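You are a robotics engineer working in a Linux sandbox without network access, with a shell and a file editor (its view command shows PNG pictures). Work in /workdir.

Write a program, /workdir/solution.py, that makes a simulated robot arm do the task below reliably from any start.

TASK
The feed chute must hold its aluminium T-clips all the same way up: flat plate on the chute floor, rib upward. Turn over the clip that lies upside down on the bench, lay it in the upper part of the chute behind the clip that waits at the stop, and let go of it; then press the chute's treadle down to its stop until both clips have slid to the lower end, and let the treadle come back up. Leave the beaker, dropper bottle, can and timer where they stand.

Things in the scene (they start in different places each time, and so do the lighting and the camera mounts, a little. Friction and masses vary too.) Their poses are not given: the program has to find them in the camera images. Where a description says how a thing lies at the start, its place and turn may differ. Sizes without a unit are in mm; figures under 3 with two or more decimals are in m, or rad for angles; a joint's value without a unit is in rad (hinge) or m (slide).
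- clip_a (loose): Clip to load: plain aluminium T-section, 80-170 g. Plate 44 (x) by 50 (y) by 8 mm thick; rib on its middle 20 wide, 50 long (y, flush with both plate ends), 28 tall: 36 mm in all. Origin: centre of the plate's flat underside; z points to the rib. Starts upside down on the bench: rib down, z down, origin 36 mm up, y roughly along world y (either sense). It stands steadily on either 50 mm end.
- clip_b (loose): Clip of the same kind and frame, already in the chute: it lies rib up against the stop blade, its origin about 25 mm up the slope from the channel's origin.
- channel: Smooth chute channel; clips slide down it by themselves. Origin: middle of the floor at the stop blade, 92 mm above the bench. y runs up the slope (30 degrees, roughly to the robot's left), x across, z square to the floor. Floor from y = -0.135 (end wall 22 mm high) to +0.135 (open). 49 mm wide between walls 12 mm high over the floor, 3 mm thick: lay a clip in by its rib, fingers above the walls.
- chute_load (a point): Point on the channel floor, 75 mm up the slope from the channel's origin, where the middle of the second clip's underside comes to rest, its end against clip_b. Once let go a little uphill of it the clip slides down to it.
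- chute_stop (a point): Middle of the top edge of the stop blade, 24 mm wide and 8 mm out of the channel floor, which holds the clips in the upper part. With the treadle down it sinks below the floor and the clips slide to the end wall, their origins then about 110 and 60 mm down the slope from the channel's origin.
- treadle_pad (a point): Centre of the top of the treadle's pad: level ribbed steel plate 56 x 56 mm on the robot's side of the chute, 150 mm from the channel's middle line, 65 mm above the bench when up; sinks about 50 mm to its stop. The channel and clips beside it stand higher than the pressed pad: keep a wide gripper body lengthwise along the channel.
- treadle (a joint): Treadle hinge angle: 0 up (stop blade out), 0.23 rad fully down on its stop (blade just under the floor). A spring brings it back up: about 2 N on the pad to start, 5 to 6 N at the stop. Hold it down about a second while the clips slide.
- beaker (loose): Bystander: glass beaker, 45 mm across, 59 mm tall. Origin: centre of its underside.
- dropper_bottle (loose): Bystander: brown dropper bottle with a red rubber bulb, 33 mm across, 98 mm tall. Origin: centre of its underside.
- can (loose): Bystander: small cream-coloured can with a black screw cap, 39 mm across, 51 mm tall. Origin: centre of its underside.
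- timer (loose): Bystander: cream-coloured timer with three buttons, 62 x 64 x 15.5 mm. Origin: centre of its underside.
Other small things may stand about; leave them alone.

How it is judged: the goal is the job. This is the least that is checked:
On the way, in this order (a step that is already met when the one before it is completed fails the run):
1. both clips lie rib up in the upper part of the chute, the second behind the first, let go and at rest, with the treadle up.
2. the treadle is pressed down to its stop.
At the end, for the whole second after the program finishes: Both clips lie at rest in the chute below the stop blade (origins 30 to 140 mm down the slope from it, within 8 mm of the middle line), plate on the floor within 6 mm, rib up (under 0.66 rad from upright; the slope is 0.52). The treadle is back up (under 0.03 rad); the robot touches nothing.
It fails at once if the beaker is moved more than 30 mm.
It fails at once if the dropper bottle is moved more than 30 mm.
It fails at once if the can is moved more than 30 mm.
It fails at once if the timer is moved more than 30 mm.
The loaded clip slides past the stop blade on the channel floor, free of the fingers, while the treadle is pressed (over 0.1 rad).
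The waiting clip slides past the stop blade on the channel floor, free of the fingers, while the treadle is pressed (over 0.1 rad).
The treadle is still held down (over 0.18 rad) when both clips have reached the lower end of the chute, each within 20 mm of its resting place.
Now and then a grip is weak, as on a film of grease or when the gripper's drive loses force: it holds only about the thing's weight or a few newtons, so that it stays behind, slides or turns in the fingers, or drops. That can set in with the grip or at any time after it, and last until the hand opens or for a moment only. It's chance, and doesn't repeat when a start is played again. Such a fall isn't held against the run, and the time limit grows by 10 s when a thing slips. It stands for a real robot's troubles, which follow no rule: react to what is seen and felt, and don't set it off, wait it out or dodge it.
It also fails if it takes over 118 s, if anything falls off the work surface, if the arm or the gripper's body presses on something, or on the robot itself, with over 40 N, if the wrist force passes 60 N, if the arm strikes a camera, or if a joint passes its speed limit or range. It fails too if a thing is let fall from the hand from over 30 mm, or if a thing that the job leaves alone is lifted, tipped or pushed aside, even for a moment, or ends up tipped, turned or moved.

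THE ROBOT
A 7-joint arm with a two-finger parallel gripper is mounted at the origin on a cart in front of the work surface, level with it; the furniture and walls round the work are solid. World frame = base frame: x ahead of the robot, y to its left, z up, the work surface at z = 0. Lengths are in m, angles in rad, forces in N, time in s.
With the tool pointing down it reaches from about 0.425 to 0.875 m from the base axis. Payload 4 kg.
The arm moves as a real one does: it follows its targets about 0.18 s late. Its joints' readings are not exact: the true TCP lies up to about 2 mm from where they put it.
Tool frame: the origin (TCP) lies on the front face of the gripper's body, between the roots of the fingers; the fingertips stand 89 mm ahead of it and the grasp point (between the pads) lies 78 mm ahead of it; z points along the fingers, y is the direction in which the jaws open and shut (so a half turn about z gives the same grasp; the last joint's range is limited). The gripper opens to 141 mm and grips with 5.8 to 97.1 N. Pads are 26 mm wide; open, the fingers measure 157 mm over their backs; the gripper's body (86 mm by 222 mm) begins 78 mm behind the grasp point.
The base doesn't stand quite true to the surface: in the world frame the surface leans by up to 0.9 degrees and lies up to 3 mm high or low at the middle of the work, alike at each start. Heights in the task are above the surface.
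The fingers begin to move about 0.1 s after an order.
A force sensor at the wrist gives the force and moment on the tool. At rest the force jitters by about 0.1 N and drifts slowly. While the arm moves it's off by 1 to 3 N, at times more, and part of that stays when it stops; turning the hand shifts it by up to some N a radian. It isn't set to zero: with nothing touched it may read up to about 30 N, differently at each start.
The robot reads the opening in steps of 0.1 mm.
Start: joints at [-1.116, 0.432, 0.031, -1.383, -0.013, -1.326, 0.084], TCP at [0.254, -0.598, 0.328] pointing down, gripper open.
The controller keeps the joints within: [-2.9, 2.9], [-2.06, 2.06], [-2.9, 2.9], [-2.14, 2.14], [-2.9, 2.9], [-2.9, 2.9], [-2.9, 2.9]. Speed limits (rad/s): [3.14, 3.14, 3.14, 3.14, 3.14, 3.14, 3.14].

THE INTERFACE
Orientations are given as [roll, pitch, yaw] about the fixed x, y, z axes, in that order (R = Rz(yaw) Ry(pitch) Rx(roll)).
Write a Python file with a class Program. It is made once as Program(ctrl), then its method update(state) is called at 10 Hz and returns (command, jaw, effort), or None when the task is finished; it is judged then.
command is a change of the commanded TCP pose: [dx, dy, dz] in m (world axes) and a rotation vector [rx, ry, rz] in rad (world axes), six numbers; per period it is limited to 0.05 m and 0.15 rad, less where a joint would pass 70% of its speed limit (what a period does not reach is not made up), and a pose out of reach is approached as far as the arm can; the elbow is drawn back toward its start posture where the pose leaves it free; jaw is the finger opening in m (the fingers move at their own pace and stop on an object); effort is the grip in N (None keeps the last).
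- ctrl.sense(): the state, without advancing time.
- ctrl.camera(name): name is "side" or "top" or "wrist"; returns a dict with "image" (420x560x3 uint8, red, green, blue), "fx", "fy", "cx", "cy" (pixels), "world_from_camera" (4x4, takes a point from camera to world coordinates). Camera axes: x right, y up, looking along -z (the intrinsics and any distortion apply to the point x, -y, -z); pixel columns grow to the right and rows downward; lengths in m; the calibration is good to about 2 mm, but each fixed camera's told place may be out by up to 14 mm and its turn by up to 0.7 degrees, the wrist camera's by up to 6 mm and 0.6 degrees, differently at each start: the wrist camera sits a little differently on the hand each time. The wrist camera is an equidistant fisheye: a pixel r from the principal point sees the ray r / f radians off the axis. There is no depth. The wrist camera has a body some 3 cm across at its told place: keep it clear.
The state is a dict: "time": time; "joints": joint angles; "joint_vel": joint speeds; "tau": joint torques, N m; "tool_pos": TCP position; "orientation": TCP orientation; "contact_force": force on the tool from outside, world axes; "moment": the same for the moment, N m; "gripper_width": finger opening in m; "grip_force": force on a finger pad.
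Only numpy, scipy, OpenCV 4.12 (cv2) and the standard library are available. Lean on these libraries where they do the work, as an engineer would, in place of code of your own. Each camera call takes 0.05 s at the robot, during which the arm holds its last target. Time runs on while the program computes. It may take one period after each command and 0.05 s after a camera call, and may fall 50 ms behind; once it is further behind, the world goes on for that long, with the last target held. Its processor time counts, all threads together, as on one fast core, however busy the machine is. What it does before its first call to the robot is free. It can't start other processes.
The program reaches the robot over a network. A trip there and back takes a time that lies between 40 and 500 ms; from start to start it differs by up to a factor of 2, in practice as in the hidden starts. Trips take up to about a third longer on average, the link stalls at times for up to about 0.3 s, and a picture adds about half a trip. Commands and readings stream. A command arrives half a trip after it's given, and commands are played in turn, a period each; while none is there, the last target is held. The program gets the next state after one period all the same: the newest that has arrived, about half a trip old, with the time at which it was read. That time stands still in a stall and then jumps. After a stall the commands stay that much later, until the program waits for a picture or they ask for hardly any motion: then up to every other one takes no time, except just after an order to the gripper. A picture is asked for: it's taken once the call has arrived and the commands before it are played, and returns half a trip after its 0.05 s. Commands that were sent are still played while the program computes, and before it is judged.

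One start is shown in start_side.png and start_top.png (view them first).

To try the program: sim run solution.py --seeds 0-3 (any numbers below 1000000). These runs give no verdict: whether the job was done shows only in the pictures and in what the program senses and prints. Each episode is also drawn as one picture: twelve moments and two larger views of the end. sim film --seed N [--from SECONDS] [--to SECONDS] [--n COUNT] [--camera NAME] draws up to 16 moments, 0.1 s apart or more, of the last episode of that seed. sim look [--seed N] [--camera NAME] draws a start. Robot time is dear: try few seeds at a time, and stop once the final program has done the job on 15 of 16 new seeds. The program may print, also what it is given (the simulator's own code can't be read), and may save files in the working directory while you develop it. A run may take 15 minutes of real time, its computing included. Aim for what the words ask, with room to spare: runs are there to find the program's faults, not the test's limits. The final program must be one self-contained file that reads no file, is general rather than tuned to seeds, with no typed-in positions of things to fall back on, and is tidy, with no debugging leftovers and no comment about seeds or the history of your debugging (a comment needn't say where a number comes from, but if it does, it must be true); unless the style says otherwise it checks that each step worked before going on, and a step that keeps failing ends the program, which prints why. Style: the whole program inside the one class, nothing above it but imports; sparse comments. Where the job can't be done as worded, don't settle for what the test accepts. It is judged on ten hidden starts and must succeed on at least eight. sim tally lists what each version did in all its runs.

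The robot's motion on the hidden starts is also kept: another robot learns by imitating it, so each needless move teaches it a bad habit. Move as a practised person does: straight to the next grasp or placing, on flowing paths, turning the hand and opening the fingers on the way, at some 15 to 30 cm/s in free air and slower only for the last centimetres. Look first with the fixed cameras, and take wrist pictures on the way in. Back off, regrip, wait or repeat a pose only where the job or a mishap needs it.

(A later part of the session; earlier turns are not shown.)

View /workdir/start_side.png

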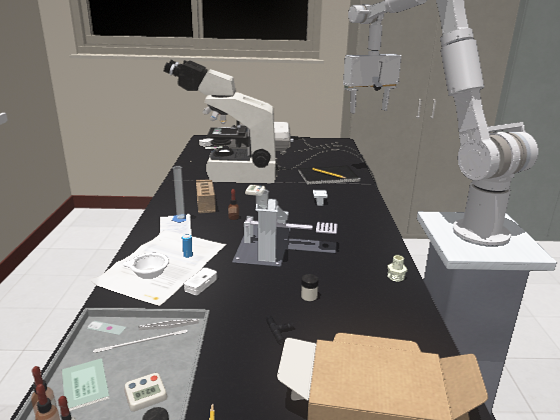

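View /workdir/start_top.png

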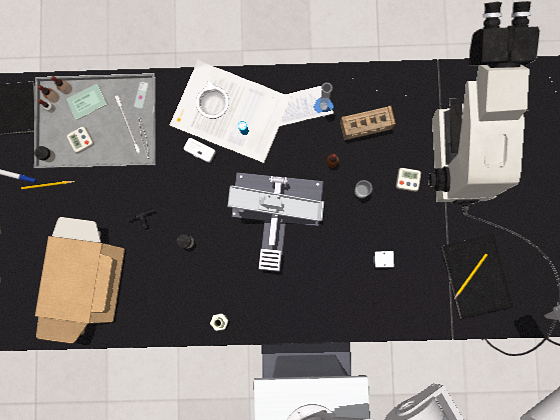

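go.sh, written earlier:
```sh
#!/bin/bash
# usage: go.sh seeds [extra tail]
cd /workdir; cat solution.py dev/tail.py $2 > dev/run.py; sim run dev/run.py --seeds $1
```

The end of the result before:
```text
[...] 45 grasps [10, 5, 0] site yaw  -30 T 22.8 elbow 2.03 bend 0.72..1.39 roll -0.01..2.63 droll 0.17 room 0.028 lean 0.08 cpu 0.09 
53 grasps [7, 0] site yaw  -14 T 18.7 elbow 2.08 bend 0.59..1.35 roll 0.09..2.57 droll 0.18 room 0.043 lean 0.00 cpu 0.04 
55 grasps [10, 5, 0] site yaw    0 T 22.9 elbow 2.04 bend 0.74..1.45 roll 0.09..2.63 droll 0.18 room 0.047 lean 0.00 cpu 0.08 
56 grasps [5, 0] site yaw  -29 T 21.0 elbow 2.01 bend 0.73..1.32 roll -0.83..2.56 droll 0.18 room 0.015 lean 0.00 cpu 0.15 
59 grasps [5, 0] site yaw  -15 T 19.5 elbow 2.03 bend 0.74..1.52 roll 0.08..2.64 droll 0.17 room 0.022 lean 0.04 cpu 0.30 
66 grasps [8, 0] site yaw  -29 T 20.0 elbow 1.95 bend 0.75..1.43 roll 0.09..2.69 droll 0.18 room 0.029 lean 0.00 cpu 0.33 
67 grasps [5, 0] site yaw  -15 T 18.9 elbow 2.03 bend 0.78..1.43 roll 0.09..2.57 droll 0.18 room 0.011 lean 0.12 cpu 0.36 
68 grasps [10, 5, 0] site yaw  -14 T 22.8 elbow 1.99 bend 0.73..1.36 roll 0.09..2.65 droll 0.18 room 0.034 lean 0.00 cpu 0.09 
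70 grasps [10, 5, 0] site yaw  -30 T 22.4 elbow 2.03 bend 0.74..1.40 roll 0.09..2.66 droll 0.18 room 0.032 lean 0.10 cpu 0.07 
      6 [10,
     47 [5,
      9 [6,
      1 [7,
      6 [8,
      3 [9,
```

```bash
cd /workdir && wc -l solution.py && sed -n 1,330p solution.py
```

```bash
cd /workdir && sed -n 330,640p solution.py
```

```bash
cd /workdir && sed -n 640,1000p solution.py
```

```bash
cd /workdir && sim tally; cat dev/go.sh; cat dev/fault.py; ls dev
```

```text
974 solution.py
import itertools
from types import SimpleNamespace

import cv2
import numpy as np
from scipy.interpolate import BSpline
from scipy.ndimage import map_coordinates, maximum_filter1d
from scipy.optimize import least_squares
from scipy.spatial.transform import Rotation


class Program:
    """Stands the clip on end, regrips it by the rib, lays it in the chute and works the treadle.

    Poses are 4x4 matrices. A "hand" is the pose of the grasp point: a tool frame moved to between the pads.
    Solids are stacks of convex blocks of eight corners each.
    """

    class Mishap(Exception):
        """The clip is not where it should be and has to be looked for."""

    class Failure(Exception):
        """The job cannot be finished."""

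    PERIOD = 0.1
    SPEED, TURN_RATE, ROLL_RATE = 0.28, 1.2, 1.8
    RAMP_UP, RAMP_DOWN = 0.5, 0.75  # seconds to and from full speed
    GRIP = 20.0
    START_JOINTS = (-1.116, 0.432, 0.031, -1.383, -0.013, -1.326, 0.084)
    SHOULDER, UPPER_ARM, FOREARM, WRIST_OFFSET, WRIST_TO_PADS = 0.2428, 0.5132, 0.444, 0.0526, 0.3504
    RIB, HEIGHT, PLATE, LENGTH = 0.02, 0.036, 0.044, 0.05
    OPEN = 0.066
    LOADED, DELIVERED = (0.025, 0.075), (-0.110, -0.060)
    UP = np.array([0.0, 0.0, 1.0])
    DOWN = np.array([[0.0, -1, 0], [-1, 0, 0], [0, 0, -1]])  # fingers down, jaws along x, camera toward -y
    EDGES = np.array([(i, i | bit) for i in range(8) for bit in (1, 2, 4) if not i & bit])
    FACES = np.array([[0, 1, 2, 3], [4, 5, 6, 7], [0, 1, 4, 5], [2, 3, 6, 7], [0, 2, 4, 6], [1, 3, 5, 7]])

    def __init__(self, ctrl):
        cv2.setNumThreads(1)
        self.ctrl = ctrl
        self.build_models()
        self.build_grasps()
        self.state = self.mounts = self.top = self.chute = self.site = None
        self.held = self.held_width = None  # the clip's pose in the hand, and the opening that holds it
        self.top_error, self.bench_z, self.pad_lean, self.jaw = np.zeros(3), 0.0, 0.0, 0.141
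        self.hand = self.forward(self.START_JOINTS)
        self.script = self.job()

    def update(self, state):
        self.state = state
        try:
            return next(self.script), self.jaw, self.GRIP
        except StopIteration:
            print("Done: both clips lie at the lower end and the treadle is up.")
        except self.Failure as why:
            print("Stopped:", why)
        return None

    # ---------------------------------------------------------------- the job

    def job(self):
        clip = self.survey()
        for _ in range(6):
            try:
                if clip is None:
                    clip = yield from self.search()
                if clip is not None:
                    yield from self.fetch(clip)
                if self.held is not None:
                    yield from self.load()
                break
            except self.Mishap as why:
                print("Recovering:", why)
                clip = None
        else:
            raise self.Failure("the clip could not be loaded in six tries")
        yield from self.work_treadle()

    def fetch(self, clip):
        """Picks the clip up, and sets it down and regrips it until it is held by the rib."""
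        grasp = None
        for _ in range(5):
            if grasp is None:
                clip, grasp = self.choose_grasp(clip)
                clip = yield from self.reach_for(clip, grasp)
            else:
                goal = clip @ grasp.pose
                yield from self.move(self.shift(self.curve([goal], [0.5])[0], 0.012 * self.UP), goal)
                yield from self.wait(1 if grasp.leads_to is None else 3)
            yield from self.close(clip, grasp)
            if grasp.leads_to is None:
                return
            clip, grasp = yield from self.set_down(grasp)
        raise self.Failure("the clip keeps turning in the fingers")

    def reach_for(self, clip, grasp):
        hover = self.hover(clip @ grasp.pose)
        self.jaw = grasp.opening
        yield from self.travel(hover, leave=self.way_out(), arrive=0.3 * (hover - clip @ grasp.pose)[:3, 3])
        clip = self.inspect_clip(self.look("wrist"), clip)
        goal = clip @ grasp.pose
        above = (self.hover(goal) - goal)[:3, 3]
        if grasp.opening < grasp.width + 0.015:
            above = 0.1 * self.UP
        yield from self.move(self.shift(goal, 0.7 * above), self.shift(goal, 0.35 * above), goal, touch=0.03)
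        yield from self.wait(1)
        return clip

    def set_down(self, grasp):
        """Turns the held clip and stands it down. Returns its pose and the grasp to swing straight into, if any."""
        cost, site = self.choose_site(self.hand, grasp)
        if np.isinf(cost):
            yield from self.release(grasp.opening)
            raise self.Failure("there is no free place to set the clip down")
        self.site = site
        following = self.swings_into(grasp)
        yield from self.travel(self.shift(site @ grasp.pose, 0.02 * self.UP), leave=0.045 * self.UP,
                               arrive=0.015 * self.UP)
        turned = self.inspect_grip(self.look("wrist"))
        goal = site @ np.linalg.inv(self.held)
        if turned and np.isinf(self.strain(goal[None, None], self.OPEN)[0]):
            print("The clip has turned in the fingers; setting it down for a new grip.")
            goal, following = self.landing(), None
        if turned:
            yield from self.move(self.shift(goal, 0.035 * self.UP), self.shift(goal, 0.02 * self.UP))
        site = goal @ self.held
        yield from self.move(self.shift(goal, 0.01 * self.UP), goal, touch=0.015, feel=self.UP)
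        yield from self.release(self.OPEN)
        return site, following

    def load(self):
        """Lays the held clip in the channel just uphill of the waiting one and checks that it lies there."""
        for last_try in (False, True):
            beside = self.over_channel(-0.048, 0.085, 0.038)
            yield from self.travel(beside, leave=0.06 * self.UP, arrive=0.012 * self.UP)
            if last_try:
                yield from self.wait(10)
                self.resync(0.001)
            view = self.look("wrist")
            self.inspect_chute(view)
            turned = self.inspect_grip(view)
            normal, goal = (self.chute @ self.slope)[:3, 2], self.over_channel(0, 0.084, 0)
            if turned and not self.reachable(goal[None])[0]:
                raise self.Mishap("the clip has turned too far in the fingers")
            gap = yield from self.move(self.over_channel(0, 0.089, 0.04), self.over_channel(0, 0.087, 0.028), goal,
                                       touch=0.015, braking=0.05, feel=normal)
            if gap < 0.006 or last_try:
                break
            print("The clip touched down early; lining it up again.")
        yield from self.release(0.032)
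        self.pad_lean = next((lean for lean in np.arange(0, 0.25, 0.02)
                              if self.reachable(self.on_pad(0.25, lean)[None])[0]), 0.25)
        yield from self.travel(self.lookout(), leave=0.06 * normal, jaw_after=0.0)
        if not self.clips_at(self.look("wrist"), self.LOADED):
            raise self.Mishap("the clip does not lie behind the waiting one")

    def work_treadle(self):
        for _ in range(3):
            yield from self.press()
            view = self.look("wrist")
            if not self.clips_at(view, self.DELIVERED):
                print("The clips have not both slid down.")
            elif not self.treadle_is_up(view):
                raise self.Failure("the treadle has not come back up")
            else:
                return
        raise self.Failure("the clips did not reach the lower end in three presses")

    def press(self):
        """Pushes the pad down along its arc until the stop is felt, holds it there and lets it rise."""
        def pad(angle):
            return self.on_pad(angle, self.pad_lean)

        self.jaw, calm = 0.0, self.state["contact_force"][2]
        yield from self.move(self.shift(pad(0), 0.03 * self.UP), pad(0), pad(0.1), pad(0.228), touch=0.01)
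        for angle in np.arange(0.2305, 0.29, 0.0025):
            yield self.step_to(pad(angle))
            if self.state["contact_force"][2] - calm > 10:
                break
        else:
            yield from self.move(pad(0.1), pad(-0.05), self.lookout())
            raise self.Failure("the treadle's stop was not felt")
        yield self.step_to(pad(angle - 0.005))
        yield from self.wait(6)
        yield from self.move(pad(0.1), pad(-0.05), self.lookout())

    def search(self):
        """Finds a lost clip. Returns its pose on the bench, or None if it is in the chute or back in the fingers."""
        lost = self.measured_hand()[:3, 3]
        held, self.held = self.held, None
        yield from self.wait(6)
        self.resync(0.003)
        if held is not None and self.state["gripper_width"] > 0.004:
            self.held, self.held_width = held, self.state["gripper_width"]
            lost = yield from self.put_down_blind()
        yield from self.release(self.OPEN)
        around = self.put(self.chute, np.array([(0, 0.05, 0), (-0.1, -0.27, 0), (-0.1, 0.27, 0)]))
        for place in (lost, *around):
            radius = np.hypot(*place[:2])
            spot = place[:2] * np.clip(radius, 0.47, 0.75) / radius
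            hands = np.array([self.frame((*spot, z)) @ self.downward for z in (0.15, 0.2, 0.25, 0.3)])
            yield from self.travel(hands[np.argmax(np.minimum(self.clearance(hands), 0.04))],
                                   leave=self.way_out() + 0.03 * self.UP)
            view = self.look("wrist")
            clip = self.find_clip(view, self.rests, np.radians(np.arange(0, 360, 15)))
            if clip is not None:
                return clip
            if self.clips_at(view, self.LOADED):
                yield from self.travel(self.lookout(), jaw_after=0.0)
                return None
        yield from self.feel_in_channel()
        return None

    def put_down_blind(self):
        """Lowers whatever is in the fingers onto the free place used before, by touch."""
        above = self.frame((*self.site[:2, 3], self.bench_z + 0.08)) @ self.downward
        yield from self.travel(above, leave=0.03 * self.UP, arrive=0.03 * self.UP)
        yield from self.wait(3)
        calm = self.state["contact_force"][2]
        while self.hand[2, 3] > self.bench_z + 0.02 and self.state["contact_force"][2] - calm < 4:
            yield self.step_to(self.shift(self.hand, -0.0015 * self.UP))
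        yield self.step_to(self.measured_hand())
        return above[:3, 3]

    def feel_in_channel(self):
        """Takes hold of a clip that may be riding on the channel's walls behind the waiting one."""
        normal, rib = (self.chute @ self.slope)[:3, 2], self.usual_grasp["end"]
        clip = self.chute @ self.slope @ self.frame((0, self.LOADED[1], 0.007))
        goal = clip @ rib.pose
        yield from self.travel(self.shift(goal, 0.05 * normal), arrive=0.03 * normal)
        yield from self.move(goal, touch=0.015, feel=normal)
        try:
            yield from self.close(clip, rib)
        except self.Mishap:
            self.jaw = self.OPEN
            yield from self.move(self.shift(goal, 0.06 * normal))
            raise self.Failure("the clip was lost and could not be found again")

    # ---------------------------------------------------------------- gripping and moving

    def close(self, clip, grasp):
        for _ in range(3):
            self.jaw, widths = 0.0, []
            for _ in range(25):
                yield from self.wait(1)
                width, firm = self.state["gripper_width"], self.state["grip_force"] > 0.6 * self.GRIP
                widths.append(width)
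                fits = abs(width - grasp.width) < 0.002
                if firm and fits or width < grasp.width - 0.004 or fits and np.sum(np.array(widths) < width + 0.001) > 4:
                    break
            if not fits:
                raise self.Mishap(f"the fingers closed to {1000 * width:.0f} mm, not {1000 * grasp.width:.0f} mm")
            if firm:
                break
            print("The grip is weak; taking it again.")
            self.jaw = grasp.width + 0.012
            yield from self.wait(6)
        else:
            raise self.Failure("the gripper does not build up its force")
        self.resync(0.003)
        missed = (np.linalg.inv(self.measured_hand()) @ clip @ grasp.pose)[:3, 3] * [1, 0, 1]
        self.held, self.held_width = self.shift(np.linalg.inv(grasp.pose), missed), width

    def release(self, opening):
        self.held, self.jaw = None, opening
        yield from self.wait(2)

    def wait(self, periods):
        for _ in range(periods):
            yield self.step_to(self.hand)

    def step_to(self, hand):
        if self.held is not None and self.state["gripper_width"] < self.held_width - 0.004:
            raise self.Mishap("the clip slipped out of the fingers")
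        was, now = self.hand @ self.pads_to_tcp, hand @ self.pads_to_tcp
        self.hand = hand
        return np.r_[now[:3, 3] - was[:3, 3], Rotation.from_matrix(now[:3, :3] @ was[:3, :3].T).as_rotvec()]

    def travel(self, goal, leave=(0, 0, 0), arrive=(0, 0, 0), jaw_after=None):
        """Moves through free air on the lowest arc that keeps clear of things and of the elbow's limit."""
        ends = self.clearance(np.array([self.hand, goal]))
        along, best = np.linspace(0, 1, 21), None
        for lift in (0.0, 0.03, 0.06, 0.1, 0.15, 0.2):
            via = [self.shift(self.hand, leave + lift * self.UP), self.shift(goal, arrive + lift * self.UP), goal]
            hands = self.curve(via, along)
            elbow = self.wrist_and_elbow(hands)[0]
            if elbow.max() > max(2.07, elbow[0], elbow[-1]):
                outward = hands[np.argmax(elbow), :3, 3] * [1, 1, 0]
                outward *= 0.35 * (elbow.max() - 2.05) / np.linalg.norm(outward)
                via = [self.shift(via[0], outward), self.shift(via[1], outward), goal]
                hands = self.curve(via, along)
            away = np.linalg.norm(hands[:, None, :3, 3] - hands[[0, -1], :3, 3], axis=2)
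            wanted = np.minimum(0.02, (ends - 0.003 + 0.2 * away).min(axis=1))
            short = (wanted - self.clearance(hands)).max()
            if best is None or short < best[0] - 0.001:
                best = short, via
            if short <= 0:
                break
        yield from self.move(*best[1], jaw_after=jaw_after)

    def move(self, *via, touch=None, braking=0.12, feel=None, jaw_after=None):
        """Follows a smooth curve to the last pose, slowing at `braking` to the speed `touch` if given.

        With `feel`, stops on a push from that direction and returns how far short of the goal that was.
        """
        along = np.linspace(0, 1, 120)
        hands = self.curve(via, along)
        length = np.linalg.norm(np.diff(hands[:, :3, 3], axis=0), axis=1)
        tcp_length = np.linalg.norm(np.diff((hands @ self.pads_to_tcp)[:, :3, 3], axis=0), axis=1)
        turns = Rotation.from_matrix(hands[:, :3, :3])
        least = 1e-9 + np.max([length / self.SPEED, tcp_length / self.SPEED,
                               (turns[1:] * turns[:-1].inv()).magnitude() / self.TURN_RATE,
                               np.abs(np.diff(np.unwrap(self.wrist_and_elbow(hands)[2]))) / self.ROLL_RATE], axis=0)
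        done = np.cumsum(least) - least / 2
        ramps = np.minimum(done / self.RAMP_UP, (least.sum() - done) / self.RAMP_DOWN)
        spans = least / np.minimum(1, np.sqrt(2 * ramps))
        if touch:
            spans = np.maximum(spans, length / np.sqrt(touch ** 2 + 2 * braking * np.cumsum(length[::-1])[::-1]))
        clock = np.r_[0, np.cumsum(spans)]
        ticks = np.linspace(0, clock[-1], int(np.ceil(clock[-1] / self.PERIOD)) + 1)[1:]
        steps = list(self.curve(via, np.interp(ticks, clock, along)))
        if feel is not None:
            steps += [via[-1]] * 2
        calm = np.array(self.state["contact_force"])
        for hand in steps:
            if jaw_after is not None and np.linalg.norm((hand - hands[0])[:3, 3]) > 0.07:
                self.jaw = jaw_after
            yield self.step_to(hand)
            push, measured = self.state["contact_force"] - calm, self.measured_hand()
```

```text
            push, measured = self.state["contact_force"] - calm, self.measured_hand()
            if feel is not None and push @ feel > 6:
                yield self.step_to(self.shift(self.hand, feel * ((measured - self.hand)[:3, 3] @ feel)))
                return (measured - via[-1])[:3, 3] @ feel
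            if np.linalg.norm(push) > 30:
                yield self.step_to(measured)
                raise self.Mishap("the hand ran into something")
        return 0.0

    def curve(self, via, along):
        """Hands on a spline over position, lean and heading, so that the last joint stays within its range."""
        knots = []
        for hand in (self.hand, *via):
            lean = Rotation.align_vectors(hand[:3, 2], -self.UP)[0]
            heading = (lean.inv() * Rotation.from_matrix(hand[:3, :3] @ self.DOWN.T)).as_rotvec()[2]
            lowest = np.arctan2(hand[1, 3], hand[0, 3]) - np.pi / 2 - self.wrist_and_elbow(hand[None])[2][0]
            knots.append(np.r_[hand[:3, 3], lean.as_rotvec(), lowest + (heading - lowest) % (2 * np.pi)])
        degree = min(2, len(via))
        breaks = np.r_[[0] * degree, np.linspace(0, 1, len(knots) - degree + 1), [1] * degree]
        path = BSpline(breaks, np.array(knots), degree)(along)
        hands = np.tile(np.eye(4), (len(path), 1, 1))
        hands[:, :3, 3] = path[:, :3]
        hands[:, :3, :3] = (Rotation.from_rotvec(path[:, 3:6])
                            * Rotation.from_rotvec(path[:, 6:] * self.UP)).as_matrix() @ self.DOWN
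        return hands

    def resync(self, tolerance):
        """With the arm at rest, takes up any motion that the controller cut short."""
        measured = self.measured_hand()
        if np.abs(self.state["joint_vel"]).max() < 0.01 and np.linalg.norm((measured - self.hand)[:3, 3]) > tolerance:
            self.hand = measured

    def measured_hand(self):
        turn = Rotation.from_euler("xyz", self.state["orientation"]).as_rotvec()
        return self.frame(self.state["tool_pos"], turn) @ np.linalg.inv(self.pads_to_tcp)

    # ---------------------------------------------------------------- planning

    def hover(self, hand):
        offset = hand[:3, :3] @ [-0.035, 0, -0.065]
        return self.shift(hand, [*offset[:2], max(offset[2], 0.065)])

    def way_out(self):
        return max(0.0, 0.1 - self.hand[2, 3]) * self.UP

    def over_channel(self, *position):
        """The hand that holds the clip square to the channel at this position in the channel's frame."""
        return self.chute @ self.slope @ self.frame(position) @ np.linalg.inv(self.held)

    def on_pad(self, angle, lean):
        """The hand, body along the channel, whose fingertips rest on the pad with the treadle at this angle."""
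        tips = self.put(self.treadle_at(angle), np.array([-0.15, 0, 0.065]))
        tips[2] += 0.013 * np.sin(abs(angle + lean))
        upright = self.frame(0.011 * self.UP, np.pi / 2 * self.UP) @ self.downward
        return self.chute @ self.frame(tips, (0, lean, 0)) @ upright

    def lookout(self):
        return self.shift(self.on_pad(0, self.pad_lean), self.chute[:3, :3] @ [0.035, 0, 0.085])

    def choose_grasp(self, clip):
        """The cheapest grasp that is in reach and in the clear, with the clip's frame turned to suit it."""
        options = [(twin, grasp) for grasp in self.grasps for twin in (clip, clip @ self.half_turn)
                   if (twin @ grasp.pose)[2, 2] < -0.49]
        costs = []
        for twin, grasp in options:
            hand = twin @ grasp.pose
            costs.append(grasp.cost + 0.05 * self.angle_between(hand, self.downward)
                         + self.strain(np.array([[hand, self.hover(hand)]]), grasp.opening)[0])
        best = (np.inf, None)
        for index in np.argsort(costs)[:4]:
            twin, grasp = options[index]
            if costs[index] + 0.2 < best[0]:
                onward = self.choose_site(twin @ grasp.pose, grasp)[0] if grasp.leads_to else 0.0
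                best = min(best, (costs[index] + onward, options[index]), key=lambda option: option[0])
        if best[1] is None:
            raise self.Failure("the clip lies where no grasp reaches it")
        return best[1]

    def choose_site(self, hand, grasp):
        """The cost and pose of the handiest free place near by to set the clip down and take the next grasp."""
        steps = self.grid(0.21, 0.03)
        places = steps + hand[:3, 3] * [1, 1, 0]
        ways = np.linalg.norm(steps, axis=1) + 0.5 * np.linalg.norm((places - self.chute[:3, 3])[:, :2], axis=1)
        yaws = np.radians(np.arange(-45, 226, 15))
        chute_yaw = np.arctan2(self.chute[1, 0], self.chute[0, 0])
        sites = np.array([self.resting(grasp.leads_to, (0, 0), chute_yaw + yaw) for yaw in yaws])
        turns = np.abs(yaws) + [self.angle_between(site @ grasp.pose, hand) for site in sites]
        costs = (ways[:, None] + 0.08 * turns).ravel()
        sites = np.tile(sites, (len(places), 1, 1))
        sites[:, :3, 3] += np.repeat(places, len(yaws), axis=0)

        swing = np.linalg.inv(grasp.pose) @ self.usual_grasp[grasp.leads_to].pose
        turn = Rotation.from_matrix(swing[:3, :3]).as_rotvec()
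        grips = np.array([grasp.pose @ self.frame(share * swing[:3, 3], share * turn)
                          for share in ((0, 0.15, 0.3, 0.5, 0.75, 1) if self.swings_into(grasp) else (0, 1))])
        totals = np.full(len(costs), np.inf)
        for batch in np.array_split(np.argsort(costs), 80):
            if costs[batch[0]] < totals.min():
                totals[batch] = costs[batch] + self.strain(sites[batch, None] @ grips, self.OPEN)
        return totals.min(), sites[np.argmin(totals)]

    def swings_into(self, grasp):
        """The next grasp, if the open fingers can pivot round the clip straight into it."""
        following = self.usual_grasp[grasp.leads_to]
        return following if following.pose[:3, 1] @ grasp.pose[:3, 1] > 0.99 else None

    def landing(self):
        """The most upright hand that sets the clip, as it now sits in the fingers, square on the bench."""
        jaws, rib = self.hand[:3, 1], (self.hand @ self.held)[:3, 2]
        skew = np.arctan2(np.cross(self.UP, rib) @ jaws, rib[2])
        hands = [self.hand @ self.frame(turn=(0, quarter * np.pi / 2 - skew, 0)) for quarter in range(4)]
        hand = min(hands, key=lambda option: option[2, 2])
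        lowest = min(self.put(hand @ self.held, self.clip)[..., 2].min(),
                     self.put(hand, self.finger_hull[:, :3])[:, 2].min() - 0.003)
        return self.shift(hand, (self.bench_z - lowest) * self.UP)

    def strain(self, sets, opening):
        """The cost of each set of hands: infinite if one is out of reach or blocked, else rising near things."""
        in_reach = self.reachable(sets.reshape(-1, 4, 4)).reshape(len(sets), -1).all(axis=1)
        room = np.zeros(len(sets))
        if in_reach.any():
            rooms = self.clearance(sets[in_reach].reshape(-1, 4, 4), opening)
            room[in_reach] = rooms.reshape(-1, sets.shape[1]).min(axis=1)
        return np.where(room < 0.004, np.inf, 12 * np.maximum(0, 0.03 - room) + 80 * np.maximum(0, 0.014 - room))

    def clearance(self, hands, opening=None):
        """Least distance of the hand, the wrist and (without `opening`) a held clip from the things around."""
        width = opening or (self.jaw if self.held is None else self.held_width)
        points = np.r_[self.hull, self.finger_hull + np.sign(self.finger_hull) * [0, width / 2, 0, 0]]
        if self.held is not None and opening is None:
            points = np.r_[points, np.c_[self.put(self.held, self.clip.reshape(-1, 3)), np.zeros(16)]]
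        world = (points[:, :3] @ hands[:, :3, :3].transpose(0, 2, 1) + hands[:, None, :3, 3]).reshape(-1, 3)
        room = np.hypot(self.beside_things(world), np.maximum(world[:, 2] - self.heights[:, None], 0)).min(axis=0)
        normals, offsets = self.chute_planes
        outside = normals.reshape(-1, 3) @ self.put(np.linalg.inv(self.chute), world).T - offsets.reshape(-1, 1)
        room = np.minimum(room, outside.reshape(len(normals), 6, -1).max(axis=1).min(axis=0))
        room = room.reshape(len(hands), -1) - points[:, 3]
        lowest = (world[:, 2].reshape(len(hands), -1) - points[:, 3])[:, :len(self.hull) + len(self.finger_hull)]
        return np.where(lowest.min(axis=1) < self.bench_z + 0.002, 0.0, room.min(axis=1))

    def beside_things(self, points):
        """Level distances of points from the things of each height."""
        cells = np.round(self.project(self.top, points * [1, 1, 0] - self.top_error)).astype(int)
        return self.distances[:, np.clip(cells[:, 1], 0, 419), np.clip(cells[:, 0], 0, 559)]

    def reachable(self, hands):
        elbow, bend, roll = self.wrist_and_elbow(hands)
        return (elbow > 0.4) & (elbow < 2.04) & (bend > 0.35) & (bend < 2.2) & (np.abs(roll) < 2.7)

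    def wrist_and_elbow(self, hands):
        """The bends of joints 4 and 6 and the angle of joint 7 for these poses, with the elbow up."""
        ahead = hands[:, :3, 2]
        wrist = hands[:, :3, 3] - self.WRIST_TO_PADS * ahead - self.SHOULDER * self.UP
        axis = np.zeros_like(wrist)
        for _ in range(3):
            reach = wrist + self.WRIST_OFFSET * axis
            span = np.linalg.norm(reach, axis=1, keepdims=True)
            line = reach / span
            rise = self.UP - line * line[:, 2:]
            cos = np.clip((self.UPPER_ARM ** 2 + span ** 2 - self.FOREARM ** 2) / (2 * self.UPPER_ARM * span), -1, 1)
            upper = cos * line + np.sqrt(1 - cos ** 2) * rise / np.linalg.norm(rise, axis=1, keepdims=True)
            fore = (reach - self.UPPER_ARM * upper) / self.FOREARM
            axis = np.cross(fore, ahead)
            axis /= np.linalg.norm(axis, axis=1, keepdims=True)
        elbow, bend = np.arccos(np.clip([(upper * fore).sum(axis=1), (fore * ahead).sum(axis=1)], -1, 1))
        return elbow, bend, np.arctan2(-(axis * hands[:, :3, 0]).sum(axis=1), -(axis * hands[:, :3, 1]).sum(axis=1))

    def forward(self, joints):
        links = [(0, 0, self.SHOULDER), (0, 0, 0), (0, 0.0726, self.UPPER_ARM), (0, 0, 0),
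                 (0, -0.0678, self.FOREARM), (0, 0, 0), (0, -self.WRIST_OFFSET, self.WRIST_TO_PADS)]
        axes = np.array([(0, 0, 1), (0, 1, 0), (0, 0, 1), (0, -1, 0), (0, 0, 1), (0, -1, 0), (0, 0, 1)])
        pose = np.eye(4)
        for link, axis, angle in zip(links, axes, joints):
            pose = pose @ self.frame(link, axis * angle)
        return pose @ self.half_turn

    # ---------------------------------------------------------------- seeing the scene

    def look(self, name):
        shot = self.ctrl.camera(name)
        self.state = self.ctrl.sense()
        gray = cv2.cvtColor(shot["image"], cv2.COLOR_RGB2GRAY).astype(np.float32)
        view = SimpleNamespace(rgb=shot["image"], gray=cv2.GaussianBlur(gray, (0, 0), 0.6), fisheye=name == "wrist",
                               focal=np.array([shot["fx"], shot["fy"]]), centre=np.array([shot["cx"], shot["cy"]]),
                               pose=np.array(shot["world_from_camera"]), width=self.state["gripper_width"])
        if view.fisheye:
            if self.mounts is None:
                self.calibrate(view)
            view.hand = view.pose @ np.linalg.inv(self.mounts["told"])
            view.pose = view.hand @ self.mounts["true"]
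        return view

    def survey(self):
        """Finds the chute, the clip and everything else that stands on the bench in the top picture."""
        self.top = top = self.look("top")
        self.look("wrist")
        self.chute = self.find_chute(top)
        clip = self.find_clip(top, ["rib down"], np.radians(np.arange(-45, 46, 15)))
        if clip is None:
            raise self.Failure("the clip was not found on the bench")
        self.map_things(top, self.put(clip, self.clip))
        self.site = clip
        return clip

    def find_chute(self, top):
        small = cv2.resize(top.gray, None, fx=0.5, fy=0.5, interpolation=cv2.INTER_AREA)
        middle = self.on_level(top, top.centre, 0.08) * [1, 1, 0]
        best = (-1, None)
        for yaw in np.radians(np.arange(-30, 31, 6)):
            pose = self.frame(middle, yaw * self.UP)
            sketch = (30 + 60 * self.silhouette(top, self.put(pose, self.base))
                      + 130 * self.silhouette(top, self.put(pose, self.chute_parts))).astype(np.uint8)
            x, y, w, h = cv2.boundingRect((sketch > 30).astype(np.uint8))
            sketch = cv2.resize(sketch[y - 4:y + h + 4, x - 4:x + w + 4].astype(np.float32), None, fx=0.5, fy=0.5,
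                                interpolation=cv2.INTER_AREA)
            _, score, _, corner = cv2.minMaxLoc(cv2.matchTemplate(small, sketch, cv2.TM_CCOEFF_NORMED))
            place = self.on_level(top, top.centre + 2 * np.array(corner) - (x - 4, y - 4), 0.08) * [1, 1, 0]
            best = max(best, (score, self.frame(place, yaw * self.UP)), key=lambda option: option[0])
        pose, _ = self.slide(top, self.chute_parts, best[1], self.nothing, 0.012, 0.003)
        pose = self.fit(top, [self.chute_parts], pose, self.nothing, pose, (0.02, 0.02, 0, 0, 0, 0.1), (3, 2, 1.5))
        if self.agreement(top, self.put(pose, self.chute_parts), self.nothing) < 0.5:
            raise self.Failure("the chute was not found")
        return pose

    def find_clip(self, view, rests, yaws):
        """Tries the clip's outline, lying in each of these ways, on every bright patch of about its size."""
        others, guesses = self.surroundings(view), []
        for place, rest in itertools.product(self.bright_places(view, others), rests):
            poses, matches = zip(*(self.slide(view, self.clip, self.resting(rest, place[:2], yaw), others, 0.009, 0.003)
                                   for yaw in yaws))
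            guesses += [(matches[k], poses[k]) for k in np.flatnonzero(matches >= maximum_filter1d(matches, 3))]
        best = (0.7, None)
        for match, pose in sorted(guesses, key=lambda guess: -guess[0])[:12]:
            if match > 0.15 and best[0] < 1.1:
                best = max(best, self.fit_on_bench(view, pose, others), key=lambda option: option[0])
        return best[1]

    def bright_places(self, view, others):
        hidden, places = self.silhouette(view, others, grow=3), []
        for level in (85, 150):
            bright = ((view.gray > level) & ~hidden).astype(np.uint8)
            bright = cv2.morphologyEx(bright, cv2.MORPH_OPEN, np.ones((5, 5), np.uint8))
            _, _, stats, centres = cv2.connectedComponentsWithStats(bright)
            for pixels, centre in zip(stats[1:, cv2.CC_STAT_AREA], centres[1:]):
                place = self.on_level(view, centre, 0.024)
                area = pixels * (np.linalg.norm(place - view.pose[:3, 3]) / view.focal[0]) ** 2
                if (0.0007 < area < 0.0036 and 0.35 < np.hypot(*place[:2]) < 0.9 and place[0] > 0.25
                        and all(np.linalg.norm(place - other) > 0.006 for other in places)
                        and (view is self.top or self.beside_things(place[None])[0, 0] > 0)):
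                    places.append(place)
        return places

    def map_things(self, top, clip):
        """Distance maps, in the top picture, to the flat, low, bottle-high and tall things on the bench."""
        def morph(mask, *steps):
            for operation, rows, columns in steps:
                mask = cv2.morphologyEx(mask.astype(np.uint8), operation, np.ones((rows, columns), np.uint8))
            return mask > 0

        opening, closing = cv2.MORPH_OPEN, cv2.MORPH_CLOSE
        value = cv2.GaussianBlur(top.rgb.max(axis=2), (0, 0), 0.6)
        dark = value < 80
        bench = morph(dark, (opening, 7, 7), (closing, 1, 201), (opening, 1, 301), (cv2.MORPH_ERODE, 15, 1))
        ground = cv2.medianBlur(np.where(dark, value, np.median(value[dark])).astype(np.uint8), 41)
        known = self.silhouette(top, np.r_[clip, self.put(self.chute, np.r_[self.chute_parts, self.base])], grow=2)
        things = morph((value > ground + 12) & bench & ~known, (closing, 3, 3), (opening, 2, 2))
        filled = things.astype(np.uint8)
        for contour in cv2.findContours(filled, cv2.RETR_LIST, cv2.CHAIN_APPROX_SIMPLE)[0]:
            if max(cv2.boundingRect(contour)[2:]) < 24:
                cv2.fillConvexPoly(filled, cv2.convexHull(contour), 1)
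        solid = morph(filled, (opening, 5, 5))
        count, labels, stats, _ = cv2.connectedComponentsWithStats(solid.astype(np.uint8))
        scale, pixels = top.pose[2, 3] / top.focal[0], stats[:, cv2.CC_STAT_AREA]
        red = np.bincount(labels[top.rgb[..., 0] > 1.5 * top.rgb[..., 2] + 10], minlength=count) > 0.25 * pixels
        white = np.bincount(labels[value > 170], minlength=count) > 0.7 * pixels
        tall = (pixels * scale ** 2 > 0.015)[labels] & solid
        solid &= ~(white & (np.abs(pixels * scale ** 2 - 0.0042) < 0.0008))[labels]  # the timer is flat
        # The black knobs of big things do not show against the bench, hence their wider rim.
        masks = (things, solid | morph(tall, (cv2.MORPH_DILATE, 17, 17)), red[labels] & solid, tall,
                 morph(tall, (cv2.MORPH_ERODE, 41, 41)))
        self.heights = np.array([0.02, 0.06, 0.1, 0.29, 0.42])
        self.distances = scale * np.array([cv2.distanceTransform((~mask).astype(np.uint8), cv2.DIST_L2, 5)
                                           for mask in masks])

    def inspect_clip(self, view, clip):
        """Measures the clip from close by; the first time, that also shows how far off the top camera is."""
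        others = self.surroundings(view)
        pose, _ = self.slide(view, self.clip, clip, others, 0.04, 0.0025)
        score, pose = self.fit_on_bench(view, pose, others)
        if score < 0.65:
            raise self.Mishap("the clip does not lie as expected")
        self.bench_z = self.put(pose, self.clip)[..., 2].min()
        if not self.top_error.any():
            self.top_error = (pose - clip)[:3, 3] * [1, 1, 0]
            self.chute = self.shift(self.chute, self.top_error + self.bench_z * self.UP)
        return pose

    def calibrate(self, view):
        """Finds how the wrist camera really sits on the resting hand from where it sees the gripper."""
        hand = self.measured_hand()
        fingers, slides = self.gripper(view.width)
        seen = self.fit(view, [fingers], hand, self.put(hand, slides), view.pose,
                        (0.003, 0.003, 0.003, 0.005, 0.005, 0.005), (20, 12, 6, 3, 2), either_way=True)
        self.mounts = {"told": np.linalg.inv(hand) @ view.pose, "true": np.linalg.inv(seen) @ view.pose}

    def inspect_grip(self, view):
        """Measures how the clip sits in the fingers. Returns whether it has turned in them."""
        others, expected = self.surroundings(view), view.hand @ self.held

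        def refined(pose, depth):
            pose = self.fit(view, [self.clip], pose, others, view.hand, (0.002, 0.0005, depth, 0, 0.02, 0), (5, 3, 2))
```

```text
            pose = self.fit(view, [self.clip], pose, others, view.hand, (0.002, 0.0005, depth, 0, 0.02, 0), (5, 3, 2))
            return self.agreement(view, self.put(pose, self.clip), others), pose

        # Depth shows poorly, so it is left nearly as gripped unless the outline does not fit that way.
        best = refined(expected, 0.0004)
        if best[0] < 0.72:
            tries = [self.slide(view, self.clip, view.hand @ self.frame(turn=(0, angle, 0)) @ self.held, others,
                                0.018, 0.003, view.hand[:3, [0, 2]].T) for angle in np.radians(np.arange(-90, 91, 10))]
            for pose in [best[1]] + [pose for pose, _ in sorted(tries, key=lambda option: -option[1])[:3]]:
                score, pose = refined(pose, 0.002)
                moved = np.linalg.norm((pose - expected)[:3, 3]) + 0.02 * self.angle_between(pose, expected)
                best = max(best, (score - 0.1 - 3 * moved, pose), key=lambda option: option[0])
        if best[0] < 0.45:
            raise self.Mishap("the clip is not seen in the fingers")
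        self.held = np.linalg.inv(view.hand) @ best[1]
        return self.angle_between(best[1], expected) > 0.1

    def inspect_chute(self, view):
        others = np.r_[self.gripper_in(view), self.put(view.hand @ self.held, self.clip)]
        self.chute = self.chute_in(view, others)
        if self.agreement(view, self.put(self.chute, self.chute_tops), others) < 0.5:
            raise self.Failure("the chute could not be measured from close by")

    def chute_in(self, view, others):
        pose, _ = self.slide(view, self.chute_tops, self.chute, others, 0.012, 0.002)
        return self.fit(view, [self.chute_tops, self.base[:1]], pose, others, pose,
                        (0.01, 0.01, 0.002, 0.004, 0.004, 0.03), (6, 4, 3, 2))

    def clips_at(self, view, places):
        """Whether clips lie flat in the channel at these distances up the slope, going by their holes."""
        floor = self.chute_in(view, self.gripper_in(view)) @ self.slope
        shifts = self.grid(0.003, 0.0006) * [1, 1.7, 0]
        return all(max(self.hole(view, floor, shifts + (side, place, 0.008)) for side in (-0.016, 0.016)) > 0.2
                   for place in places)

    def hole(self, view, frame, spots):
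        """How much darker than its surroundings the darkest of these spots on a level of `frame` is."""
        around = np.linspace(0, 2 * np.pi, 12, endpoint=False)
        ring = 0.0043 * np.c_[np.cos(around), np.sin(around), np.zeros(12)]
        middle, rim = (self.sample(view, self.project(view, self.put(frame, spots[:, None] + size * ring)))
                       for size in (0.25, 1))
        return np.max(1 - middle.mean(axis=1) / (np.percentile(rim, 20, axis=1) + 1))

    def treadle_is_up(self, view):
        others = self.gripper_in(view)
        chute = self.chute_in(view, others)
        others = np.r_[others, self.put(chute, self.channel)]
        return np.argmax([self.agreement(view, self.put(chute @ self.treadle_at(angle), self.treadle), others)
                          for angle in (0, 0.08, 0.16, 0.23)]) == 0

    def surroundings(self, view):
        return np.r_[self.put(self.chute, self.chute_parts), self.gripper_in(view)]

    def clip_score(self, view, pose, others):
        """How well a pose of the clip explains the picture: its outline and, from close by, its two holes."""
        score = self.agreement(view, self.put(pose, self.clip), others)
        eye = self.put(np.linalg.inv(pose), view.pose[:3, 3])
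        if view.fisheye and abs(eye[2]) > 0.3 * np.linalg.norm(eye):
            holes = np.array([(side, 0, 0.0085 if eye[2] > 0 else -0.0005) for side in (-0.016, 0.016)])
            open_to_view = self.cast(view.pose[:3, 3], self.put(pose, holes), np.r_[self.put(pose, self.clip), others]) > 1
            score += sum(0.1 if self.hole(view, pose, spot + self.grid(0.0015, 0.001)) > 0.1 else -0.15
                         for spot in holes[open_to_view])
        return score

    def fit_on_bench(self, view, pose, others):
        """Score and pose of a clip that lies flat or, failing that, with a corner on the chute's base."""
        def refined(pose, rise, tilt, reaches):
            level = self.frame(self.put(pose, self.clip_middle))
            pose = self.fit(view, [self.clip], pose, others, level, (0.02, 0.02, rise, tilt, tilt, 0.2), reaches)
            return self.clip_score(view, pose, others), pose

        if not view.fisheye:
            return refined(pose, 0, 0, (2, 1.5, 1.5))
        score, pose = refined(pose, 0.002, 0, (5, 3, 2))
        if 0.35 < score < 0.85:
            tilted_score, tilted = refined(pose, 0.001, 0.04, (4, 3, 2))
            if tilted_score - 0.1 > score and self.angle_between(tilted, pose) < 0.25:
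                return tilted_score - 0.1, tilted
        return score, pose

    # ---------------------------------------------------------------- fitting outlines to a picture

    def slide(self, view, solid, pose, others, span, step, axes=((1, 0, 0), (0, 1, 0))):
        """Shifts a pose along two axes to where its outline meets the most edges."""
        points, _, normals = self.outline(view, self.put(pose, solid), others, spacing=4)
        if len(points) < 6:
            return pose, 0.0
        shifts = self.grid(span, step)[:, :2] @ axes
        pixels = self.project(view, points + shifts[:, None])
        across = normals * (0.5 + 0.7 * step * view.focal[0] / np.linalg.norm(points[0] - view.pose[:3, 3]))
        inner, outer = self.sample(view, pixels - across), self.sample(view, pixels + across)
        scores = np.clip((inner - outer) / (inner + outer + 60), -0.1, 0.35).mean(axis=1)
        return self.shift(pose, shifts[np.argmax(scores)]), scores.max()

    def fit(self, view, layers, pose, others, about, spreads, reaches, either_way=False):
        """Refines the pose of solids that lie one behind the other.

        It may move along and turn about the axes of the frame `about` by roughly `spreads`.
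        """
        spreads, local = np.array(spreads), np.linalg.inv(about) @ pose

        def moved(x):
            return about @ self.frame(*(x * spreads).reshape(2, 3)) @ local

        x = np.zeros(6)
        for reach in reaches:
            solids = [self.put(moved(x), layer) for layer in layers]
            outlines = [self.outline(view, solid, np.concatenate([others, *solids[:k]]))
                        for k, solid in enumerate(solids)]
            points, pixels, normals = map(np.concatenate, zip(*outlines))
            if len(points) < 6:
                break
            offsets, weights = self.find_edges(view, pixels, normals, reach, either_way)
            points = self.put(np.linalg.inv(moved(x)), points)
            nudged = np.array([self.put(moved(x + 0.01 * axis), points) for axis in np.eye(6)])
            rates = 100 * weights * ((self.project(view, nudged) - pixels) * normals).sum(axis=2)
            rates, gaps = np.r_[rates.T, 0.5 * np.eye(6)], np.r_[weights * offsets, -0.5 * x]
            x += least_squares(lambda change: rates @ change - gaps, np.zeros(6), lambda _: rates.copy(),
                               loss="soft_l1" if reach > 3 else "cauchy", f_scale=0.7, ftol=1e-3, max_nfev=12).x
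        return moved(x)

    def agreement(self, view, solid, others):
        """The share of a solid's outline that lies on an edge of the picture."""
        _, pixels, normals = self.outline(view, solid, others)
        if len(pixels) < 6:
            return 0.0
        offsets, weights = self.find_edges(view, pixels, normals, 2)
        return np.mean(weights * np.clip(1.6 - np.abs(offsets), 0, 1))

    def outline(self, view, solid, others, spacing=3):
        """Points, pixels and outward normals of the solid's outline, where no other solid is before or behind."""
        ends = solid[:, self.EDGES].reshape(-1, 2, 3)
        lengths = np.linalg.norm(np.diff(self.project(view, ends), axis=1)[:, 0], axis=1)
        counts = np.clip(lengths // spacing, 1, 60).astype(int)
        edge = np.repeat(np.arange(len(ends)), counts)
        share = (np.arange(len(edge)) - (np.cumsum(counts) - counts)[edge] + 0.5) / counts[edge]
        along = ends[edge, 1] - ends[edge, 0]
        points, eye = ends[edge, 0] + share[:, None] * along, view.pose[:3, 3]
        side = np.cross(along, points - eye)
        side *= (np.linalg.norm(points - eye, axis=1) / np.linalg.norm(side, axis=1) / view.focal[0])[:, None]
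        left, right = np.isfinite(self.cast(eye, np.r_[points - side / 20, points + side / 20], solid)).reshape(2, -1)
        side[right] *= -1
        points, side, along = points[left != right], side[left != right], along[left != right]
        pixels = self.project(view, points)
        keep = ((pixels > 6) & (pixels < (553, 413))).all(axis=1)
        keep &= np.isinf(self.cast(eye, points + 2.5 * side, np.r_[solid, others]))
        keep &= self.cast(eye, points - 1.5 * side, solid) < self.cast(eye, points - 1.5 * side, others)
        normals = (self.project(view, points + 1e-3 * along) - pixels)[:, ::-1] * [1, -1]
        normals *= np.sign(((self.project(view, points + side) - pixels) * normals).sum(axis=1, keepdims=True))
        normals /= np.linalg.norm(normals, axis=1, keepdims=True) + 1e-12
        return points[keep], pixels[keep], normals[keep]

    def find_edges(self, view, pixels, normals, reach, either_way=False):
        """Offset along each normal to the best step (bright to dark, or either way), and how clear it is."""
        steps = np.arange(-reach - 1, reach + 1.1, 0.5)
        gray = self.sample(view, pixels[:, None] + steps[:, None] * normals[:, None])
        drop, steps = gray[:, :-2] - gray[:, 2:], steps[1:-1]
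        if either_way:
            drop = np.abs(drop)
        contrast = drop / (gray[:, :-2] + gray[:, 2:] + 60)
        rows = np.arange(len(pixels))
        peak = 1 + np.argmax((contrast * np.exp(-0.5 * (steps / reach) ** 2))[:, 1:-1], axis=1)
        peak = np.clip(peak - 1 + np.argmax([drop[rows, peak + k] for k in (-1, 0, 1)], axis=0), 1, len(steps) - 2)
        before, top, after = (drop[rows, peak + k] for k in (-1, 0, 1))
        fraction = np.clip(0.5 * (before - after) / np.minimum(before - 2 * top + after, -1e-6), -1, 1)
        return steps[peak] + 0.5 * fraction, np.clip((contrast[rows, peak] - 0.015) / 0.1, 0, 1)

    def cast(self, eye, points, solid):
        """Where the rays from the eye through the points enter the solid (1 at the point, inf for a miss)."""
        if not len(solid):
            return np.full(len(points), np.inf)
        normals, offsets = self.planes(solid)
        rate = (normals.reshape(-1, 3) @ (points - eye).T).reshape(len(solid), 6, -1) + 1e-20
        cut = (offsets - normals @ eye)[..., None] / rate
        near, far = np.where(rate < 0, cut, 0).max(axis=1), np.where(rate < 0, np.inf, cut).min(axis=1)
        return np.where(near < far, near, np.inf).min(axis=0)

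    def planes(self, solid):
        faces = solid[:, self.FACES]
        middles = faces.mean(axis=2)
        normals = np.cross(faces[:, :, 3] - faces[:, :, 0], faces[:, :, 2] - faces[:, :, 1])
        normals *= np.sign(((middles - solid.mean(axis=1)[:, None]) * normals).sum(axis=2, keepdims=True))
        normals /= np.linalg.norm(normals, axis=2, keepdims=True)
        return normals, (normals * middles).sum(axis=2)

    def silhouette(self, view, solid, grow=0):
        mask = np.zeros(view.gray.shape, np.uint8)
        for corners in self.project(view, solid):
            cv2.fillConvexPoly(mask, cv2.convexHull(np.round(corners).astype(np.int32)), 1)
        return cv2.dilate(mask, np.ones((2 * grow + 1,) * 2, np.uint8)) > 0

    @staticmethod
    def sample(view, pixels):
        return map_coordinates(view.gray, [pixels[..., 1], pixels[..., 0]], order=1, mode="nearest")

    @staticmethod
    def project(view, points):
        local = (points - view.pose[:3, 3]) @ view.pose[:3, :3] * [1, -1, -1]
        if not view.fisheye:
            return view.centre + view.focal * local[..., :2] / local[..., 2:]
        radius = np.hypot(local[..., :1], local[..., 1:2]) + 1e-12
        return view.centre + view.focal * local[..., :2] * np.arctan2(radius, local[..., 2:]) / radius

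    @staticmethod
    def on_level(view, pixel, height):
        x, y = (pixel - view.centre) / view.focal
        radius = np.hypot(x, y) + 1e-12
        ray = view.pose[:3, :3] @ [x, -y, -radius / np.tan(radius) if view.fisheye else -1]
        return view.pose[:3, 3] + ray * (height - view.pose[2, 3]) / ray[2]

    # ---------------------------------------------------------------- shapes

    def build_models(self):
        box, frame = self.box, self.frame
        self.nothing = np.empty((0, 8, 3))
        self.half_turn = frame(turn=np.pi * self.UP)
        self.pads_to_tcp = frame((0, 0, -0.078))
        self.downward = frame(turn=Rotation.from_matrix(self.DOWN).as_rotvec())

        # In pictures the clip's outline lies a trifle inside its nominal size.
        self.clip = np.array([box((-21.85, 21.85), (-24.85, 24.85), (0.1, 8)),
                              box((-9.85, 9.85), (-24.85, 24.85), (8, 35.9))])
        self.clip_middle = np.array([0, 0, 0.018])
        self.rests = {"rib up": (0, 0, 0), "end": (np.pi / 2, 0, 0), "rib down": (np.pi, 0, 0),
                      "side": (0, np.pi / 2 + np.arctan2(12, 28), 0)}

        # The chute's frame lies on the bench under the channel's origin.
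        self.slope = frame((0, 0, 0.092), (np.pi / 6, 0, 0))
        self.channel = self.put(self.slope, np.array([box((-27.5, 27.5), (-135, 135), (-4, 12)),
                                                      box((-27.5, 27.5), (-138, -135), (-4, 22))]))
        self.treadle = np.array([box((-177.8, -122.2), (-27.8, 27.8), (63.5, 65)),
                                 box((-109.4, 64), (-7.4, 7.4), (55, 65))])
        self.chute_parts = np.r_[self.channel, self.treadle]
        # The channel's sides are mostly in shade, so close up it is known by the tops of its walls.
        self.chute_tops = np.r_[self.put(self.slope, np.array([box((-27.4, 27.4), (-135, 136), (11, 12)),
                                                               box((-27.4, 27.4), (-138.5, -135), (11, 22))])),
                                self.treadle]
        self.base = np.array([box((-39.8, 90), (-125, 125), (0, 3.5)), box((-172, -40), (-29, 29), (0, 3.5))])
        waiting = self.put(self.slope, box((-22, 22), (0, 50), (0, 36)))
        under = self.channel[0].copy()
        under[::2, 2] = 0
        posts = [box((-178, -122), (-28, 28), (0, 65)), box((-122, 60), (-9, 9), (0, 66)),
                 box((55, 85), (-22, 22), (0, 72))]
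        self.chute_planes = self.planes(np.r_[self.channel, self.base, [waiting, under], posts])

        # Points (x, y, z, radius) that cover the gripper's body, its camera, the wrist and the fingers.
        body = [(x, y, z, 0) for y in np.linspace(-111, 111, 11) for x, z in
                ((-60 + 0.28 * abs(y), -78 - 0.13 * abs(y)), (-18, -78), (18, -78), (28, -93), (28, -150),
                 (28, -206), (-28, -206))]
        wrist = [(76, -23, -184, 22), (-60, 0, -110, 0), (0, 0, -230, 30), (0, 0, -270, 30), (0, 0, -350, 65)]
        self.hull = np.array(body + wrist) / 1000
        self.finger_hull = np.array([(x, side * y, z, 0) for x in (-13, 13) for side in (-1, 1)
                                     for y, z in ((8, 11), (10, -15), (12, -40), (14, -60))]) / 1000

    def build_grasps(self):
        """Hands in the clip's frame; `leads_to` is how the clip is then set down, or None for the chute."""
        def grasp(leads_to, width, point, turn, cost, roll=0):
            pose = (self.frame(np.array(point) / 1000, np.radians(turn)) @ self.frame(turn=np.radians(roll) * self.UP)
                    @ self.downward)
            return SimpleNamespace(leads_to=leads_to, width=width, opening=self.OPEN, pose=pose, cost=cost)

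        def on_rib(leads_to, angle, cost, roll=0):
            # The fingertips stay 14.5 mm above the plate's underside, and so above the channel's walls.
            sin, cos = np.sin(np.radians(angle)), np.cos(np.radians(angle))
            return grasp(leads_to, self.RIB, (0, 11 * sin, 14.5 + 11 * cos + 13 * sin), (-angle, 0, 0), cost, roll)

        to_load = [on_rib(None, angle, 0.08 * rank) for rank, angle in enumerate((45, 60, 30, 75, 10))]
        to_stand = [grasp("end", self.PLATE, (0, along, 7), (-angle, 0, 0), cost) for angle, along, cost in
                    ((135, 4, 1.0), (143, 7, 1.1), (127, 4, 1.1), (150, 11, 1.25), (156, 14, 1.4))]
        # These only shift the clip out of a tight place, or turn it off its side.
        to_shift = [grasp("rib down", self.PLATE, (0, 0, 9), (180, 0, 0), 1.8),
                    grasp("rib down", self.LENGTH, (0, 0, 9), (180, 0, 0), 2.1, 90),
                    grasp("rib up", self.LENGTH, (0, 0, 24), (0, 0, 0), 1.9, 90)]
        for roll in (0, 180):
            to_shift += [on_rib("end", angle, 1.8, roll) for angle in (90, 65)]
            to_shift += [grasp("end", self.HEIGHT, (0, 10, 18), (-90, 0, 0), 2.0, roll + 90)]
            to_shift += [grasp(rest, self.LENGTH, (-6, 0, 12), (0, -angle, 0), cost, roll + 90) for rest, angle, cost in
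                         (("rib down", 150, 2.0), ("rib down", 130, 2.2), ("side", 113, 3.0), ("side", 85, 3.1))]
        roomy = to_load + to_stand + to_shift
        tight = [SimpleNamespace(**{**vars(one), "opening": one.width + 0.011, "cost": one.cost + 0.5}) for one in roomy]
        self.grasps = roomy + tight
        self.usual_grasp = {"end": to_load[0], "rib up": to_load[0], "rib down": to_stand[0], "side": to_shift[6]}

    def gripper(self, width):
        """Fingers and body, whose outline is exact, and the finger slides, which only hide things."""
        half = 500 * width
        finger = self.box((-12.8, 12.8), (half + 3, half + 7.9), (-60, 11))
        finger[[2, 6], 1] += 0.0043
        pad = self.box((-13, 13), (half, half + 3), (-42, 10))
        slide = self.box((-14, 16), (half + 3, half + 55), (-95, -57))
        mirror = [1, -1, 1]
        body = self.box((-27, 25), (-112.5, 112.5), (-206, -94.7))
        return np.array([finger, finger * mirror, pad, pad * mirror, body]), np.array([slide, slide * mirror])

    def gripper_in(self, view):
        return self.put(view.hand, np.concatenate(self.gripper(view.width))) if view.fisheye else self.nothing

    def treadle_at(self, angle):
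        hinge = np.array([0.07, 0, 0.06])
        return self.frame(hinge, (0, -angle, 0)) @ self.frame(-hinge)

    def resting(self, rest, place, yaw):
        pose = self.frame(turn=yaw * self.UP) @ self.frame(turn=self.rests[rest])
        middle, lowest = self.put(pose, self.clip_middle), self.put(pose, self.clip)[..., 2].min()
        return self.shift(pose, [*(place - middle[:2]), self.bench_z - lowest])

    @staticmethod
    def box(x, y, z):
        """The corners of a block whose ranges are given in mm."""
        return np.array(list(itertools.product(x, y, z)), float) / 1000

    @staticmethod
    def grid(span, step):
        steps = np.arange(-span, span + step / 2, step)
        return np.array(list(itertools.product(steps, steps, [0])))

    @staticmethod
    def frame(position=(0, 0, 0), turn=(0, 0, 0)):
        pose = np.eye(4)
        pose[:3, :3], pose[:3, 3] = cv2.Rodrigues(np.array(turn, float))[0], position
        return pose

    @staticmethod
    def angle_between(pose, other):
        return Rotation.from_matrix(pose[:3, :3] @ other[:3, :3].T).magnitude()

    @staticmethod
    def shift(pose, offset):
        pose = pose.copy()
        pose[:3, 3] += offset
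        return pose

    @staticmethod
    def put(pose, points):
        return points @ pose[:3, :3].T + pose[:3, 3]
```

```text
version 1, dev/p0.py: 1 runs, on seeds 0; peak wrist force 0 N, highest fall 0 mm, largest shift of a thing to be left alone 0 mm
version 2, dev/p1.py: 1 runs, on seeds 0; peak wrist force 3 N, highest fall 0 mm, largest shift of a thing to be left alone 0 mm
version 3, dev/run.py: 1 runs, on seeds 0; peak wrist force 24 N, highest fall 8 mm, largest shift of a thing to be left alone 0 mm
version 4, dev/run.py: 4 runs, on seeds 1-4; peak wrist force 24 N, highest fall 10 mm, largest shift of a thing to be left alone 0 mm
version 5, dev/run.py: 4 runs, on seeds 5-8; peak wrist force 29 N, highest fall 10 mm, largest shift of a thing to be left alone 0 mm
version 6, dev/run.py: 4 runs, on seeds 9-12; peak wrist force 25 N, highest fall 53 mm, largest shift of a thing to be left alone 0 mm
version 7, dev/run.py: 3 runs, on seeds 13-15; peak wrist force 24 N, highest fall 86 mm, largest shift of a thing to be left alone 0 mm
The program as it stands hasn't run.
#!/bin/bash
# usage: go.sh seeds [extra tail]
cd /workdir; cat solution.py dev/tail.py $2 > dev/run.py; sim run dev/run.py --seeds $1


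_Rec = Program
class Program(_Rec):
    """Forces a drop: the jaws part for a moment without the program knowing."""
    def __init__(s, ctrl):
        super().__init__(ctrl); s.n = 0; s.left = None
        import os
        for k in range(99):
            try: os.close(os.open(f'dev/slots/{k}', os.O_CREAT | os.O_EXCL)); break
            except FileExistsError: pass
        s.phase, s.at = eval(open('dev/faults.txt').read())[k]; print('fault', s.phase, s.at)
    def update(s, st):
        r = super().update(st)
        if r is None: return r
        if s.left is None and s.phase in s.where():
            s.n += 1
            if s.n == s.at: s.left = 2; s.w = st['gripper_width']; print('drop at', round(st['time'], 1), s.hand[:3, 3].round(3))
        if s.left:
            s.left -= 1; return r[0], s.w + 0.008, r[2]
        return r
clipchk.py
cmp.py
cov.py
dry.py
dry.txt
dyn.py
e1.py
e10.py
e11.py
e12.py
e13.py
e2.py
e3.py
e4.py
e5.py
e6.py
e7.py
e8.py
e9.py
ed.py
fault.py
faults.txt
fc.py
g0.pkl
geo.py
geo2.py
geo3.py
geo4.py
geo5.py
go.sh
kin.py
m.png
off.py
ov.py
p0.pkl
p0.py
p1.pkl
p1.py
ph.py
rec
ref.pkl
run.py
s.png
sh.py
slots
sm.py
t.png
t1.py
t2.py
t3.py
tail.py
top_0.png
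top_1.png
top_10.png
top_11.png
top_12.png
top_13.png
top_14.png
top_15.png
top_16.png
top_17.png
top_18.png
top_19.png
top_2.png
top_20.png
top_21.png
top_22.png
top_23.png
top_24.png
top_25.png
top_26.png
top_27.png
top_28.png
top_29.png
top_3.png
top_30.png
top_31.png
top_32.png
top_33.png
top_34.png
top_35.png
top_36.png
top_37.png
top_38.png
top_39.png
top_4.png
top_40.png
top_41.png
top_42.png
top_43.png
top_44.png
top_45.png
top_46.png
top_47.png
top_48.png
top_49.png
top_5.png
top_50.png
top_51.png
top_52.png
top_53.png
top_54.png
top_55.png
top_56.png
top_57.png
top_58.png
top_59.png
top_6.png
top_60.png
top_61.png
top_62.png
top_63.png
top_64.png
top_65.png
top_66.png
top_67.png
top_68.png
top_69.png
top_7.png
top_70.png
top_71.png
top_8.png
top_9.png
tr.py
u.py
vis.py
vw.py
w.png
```

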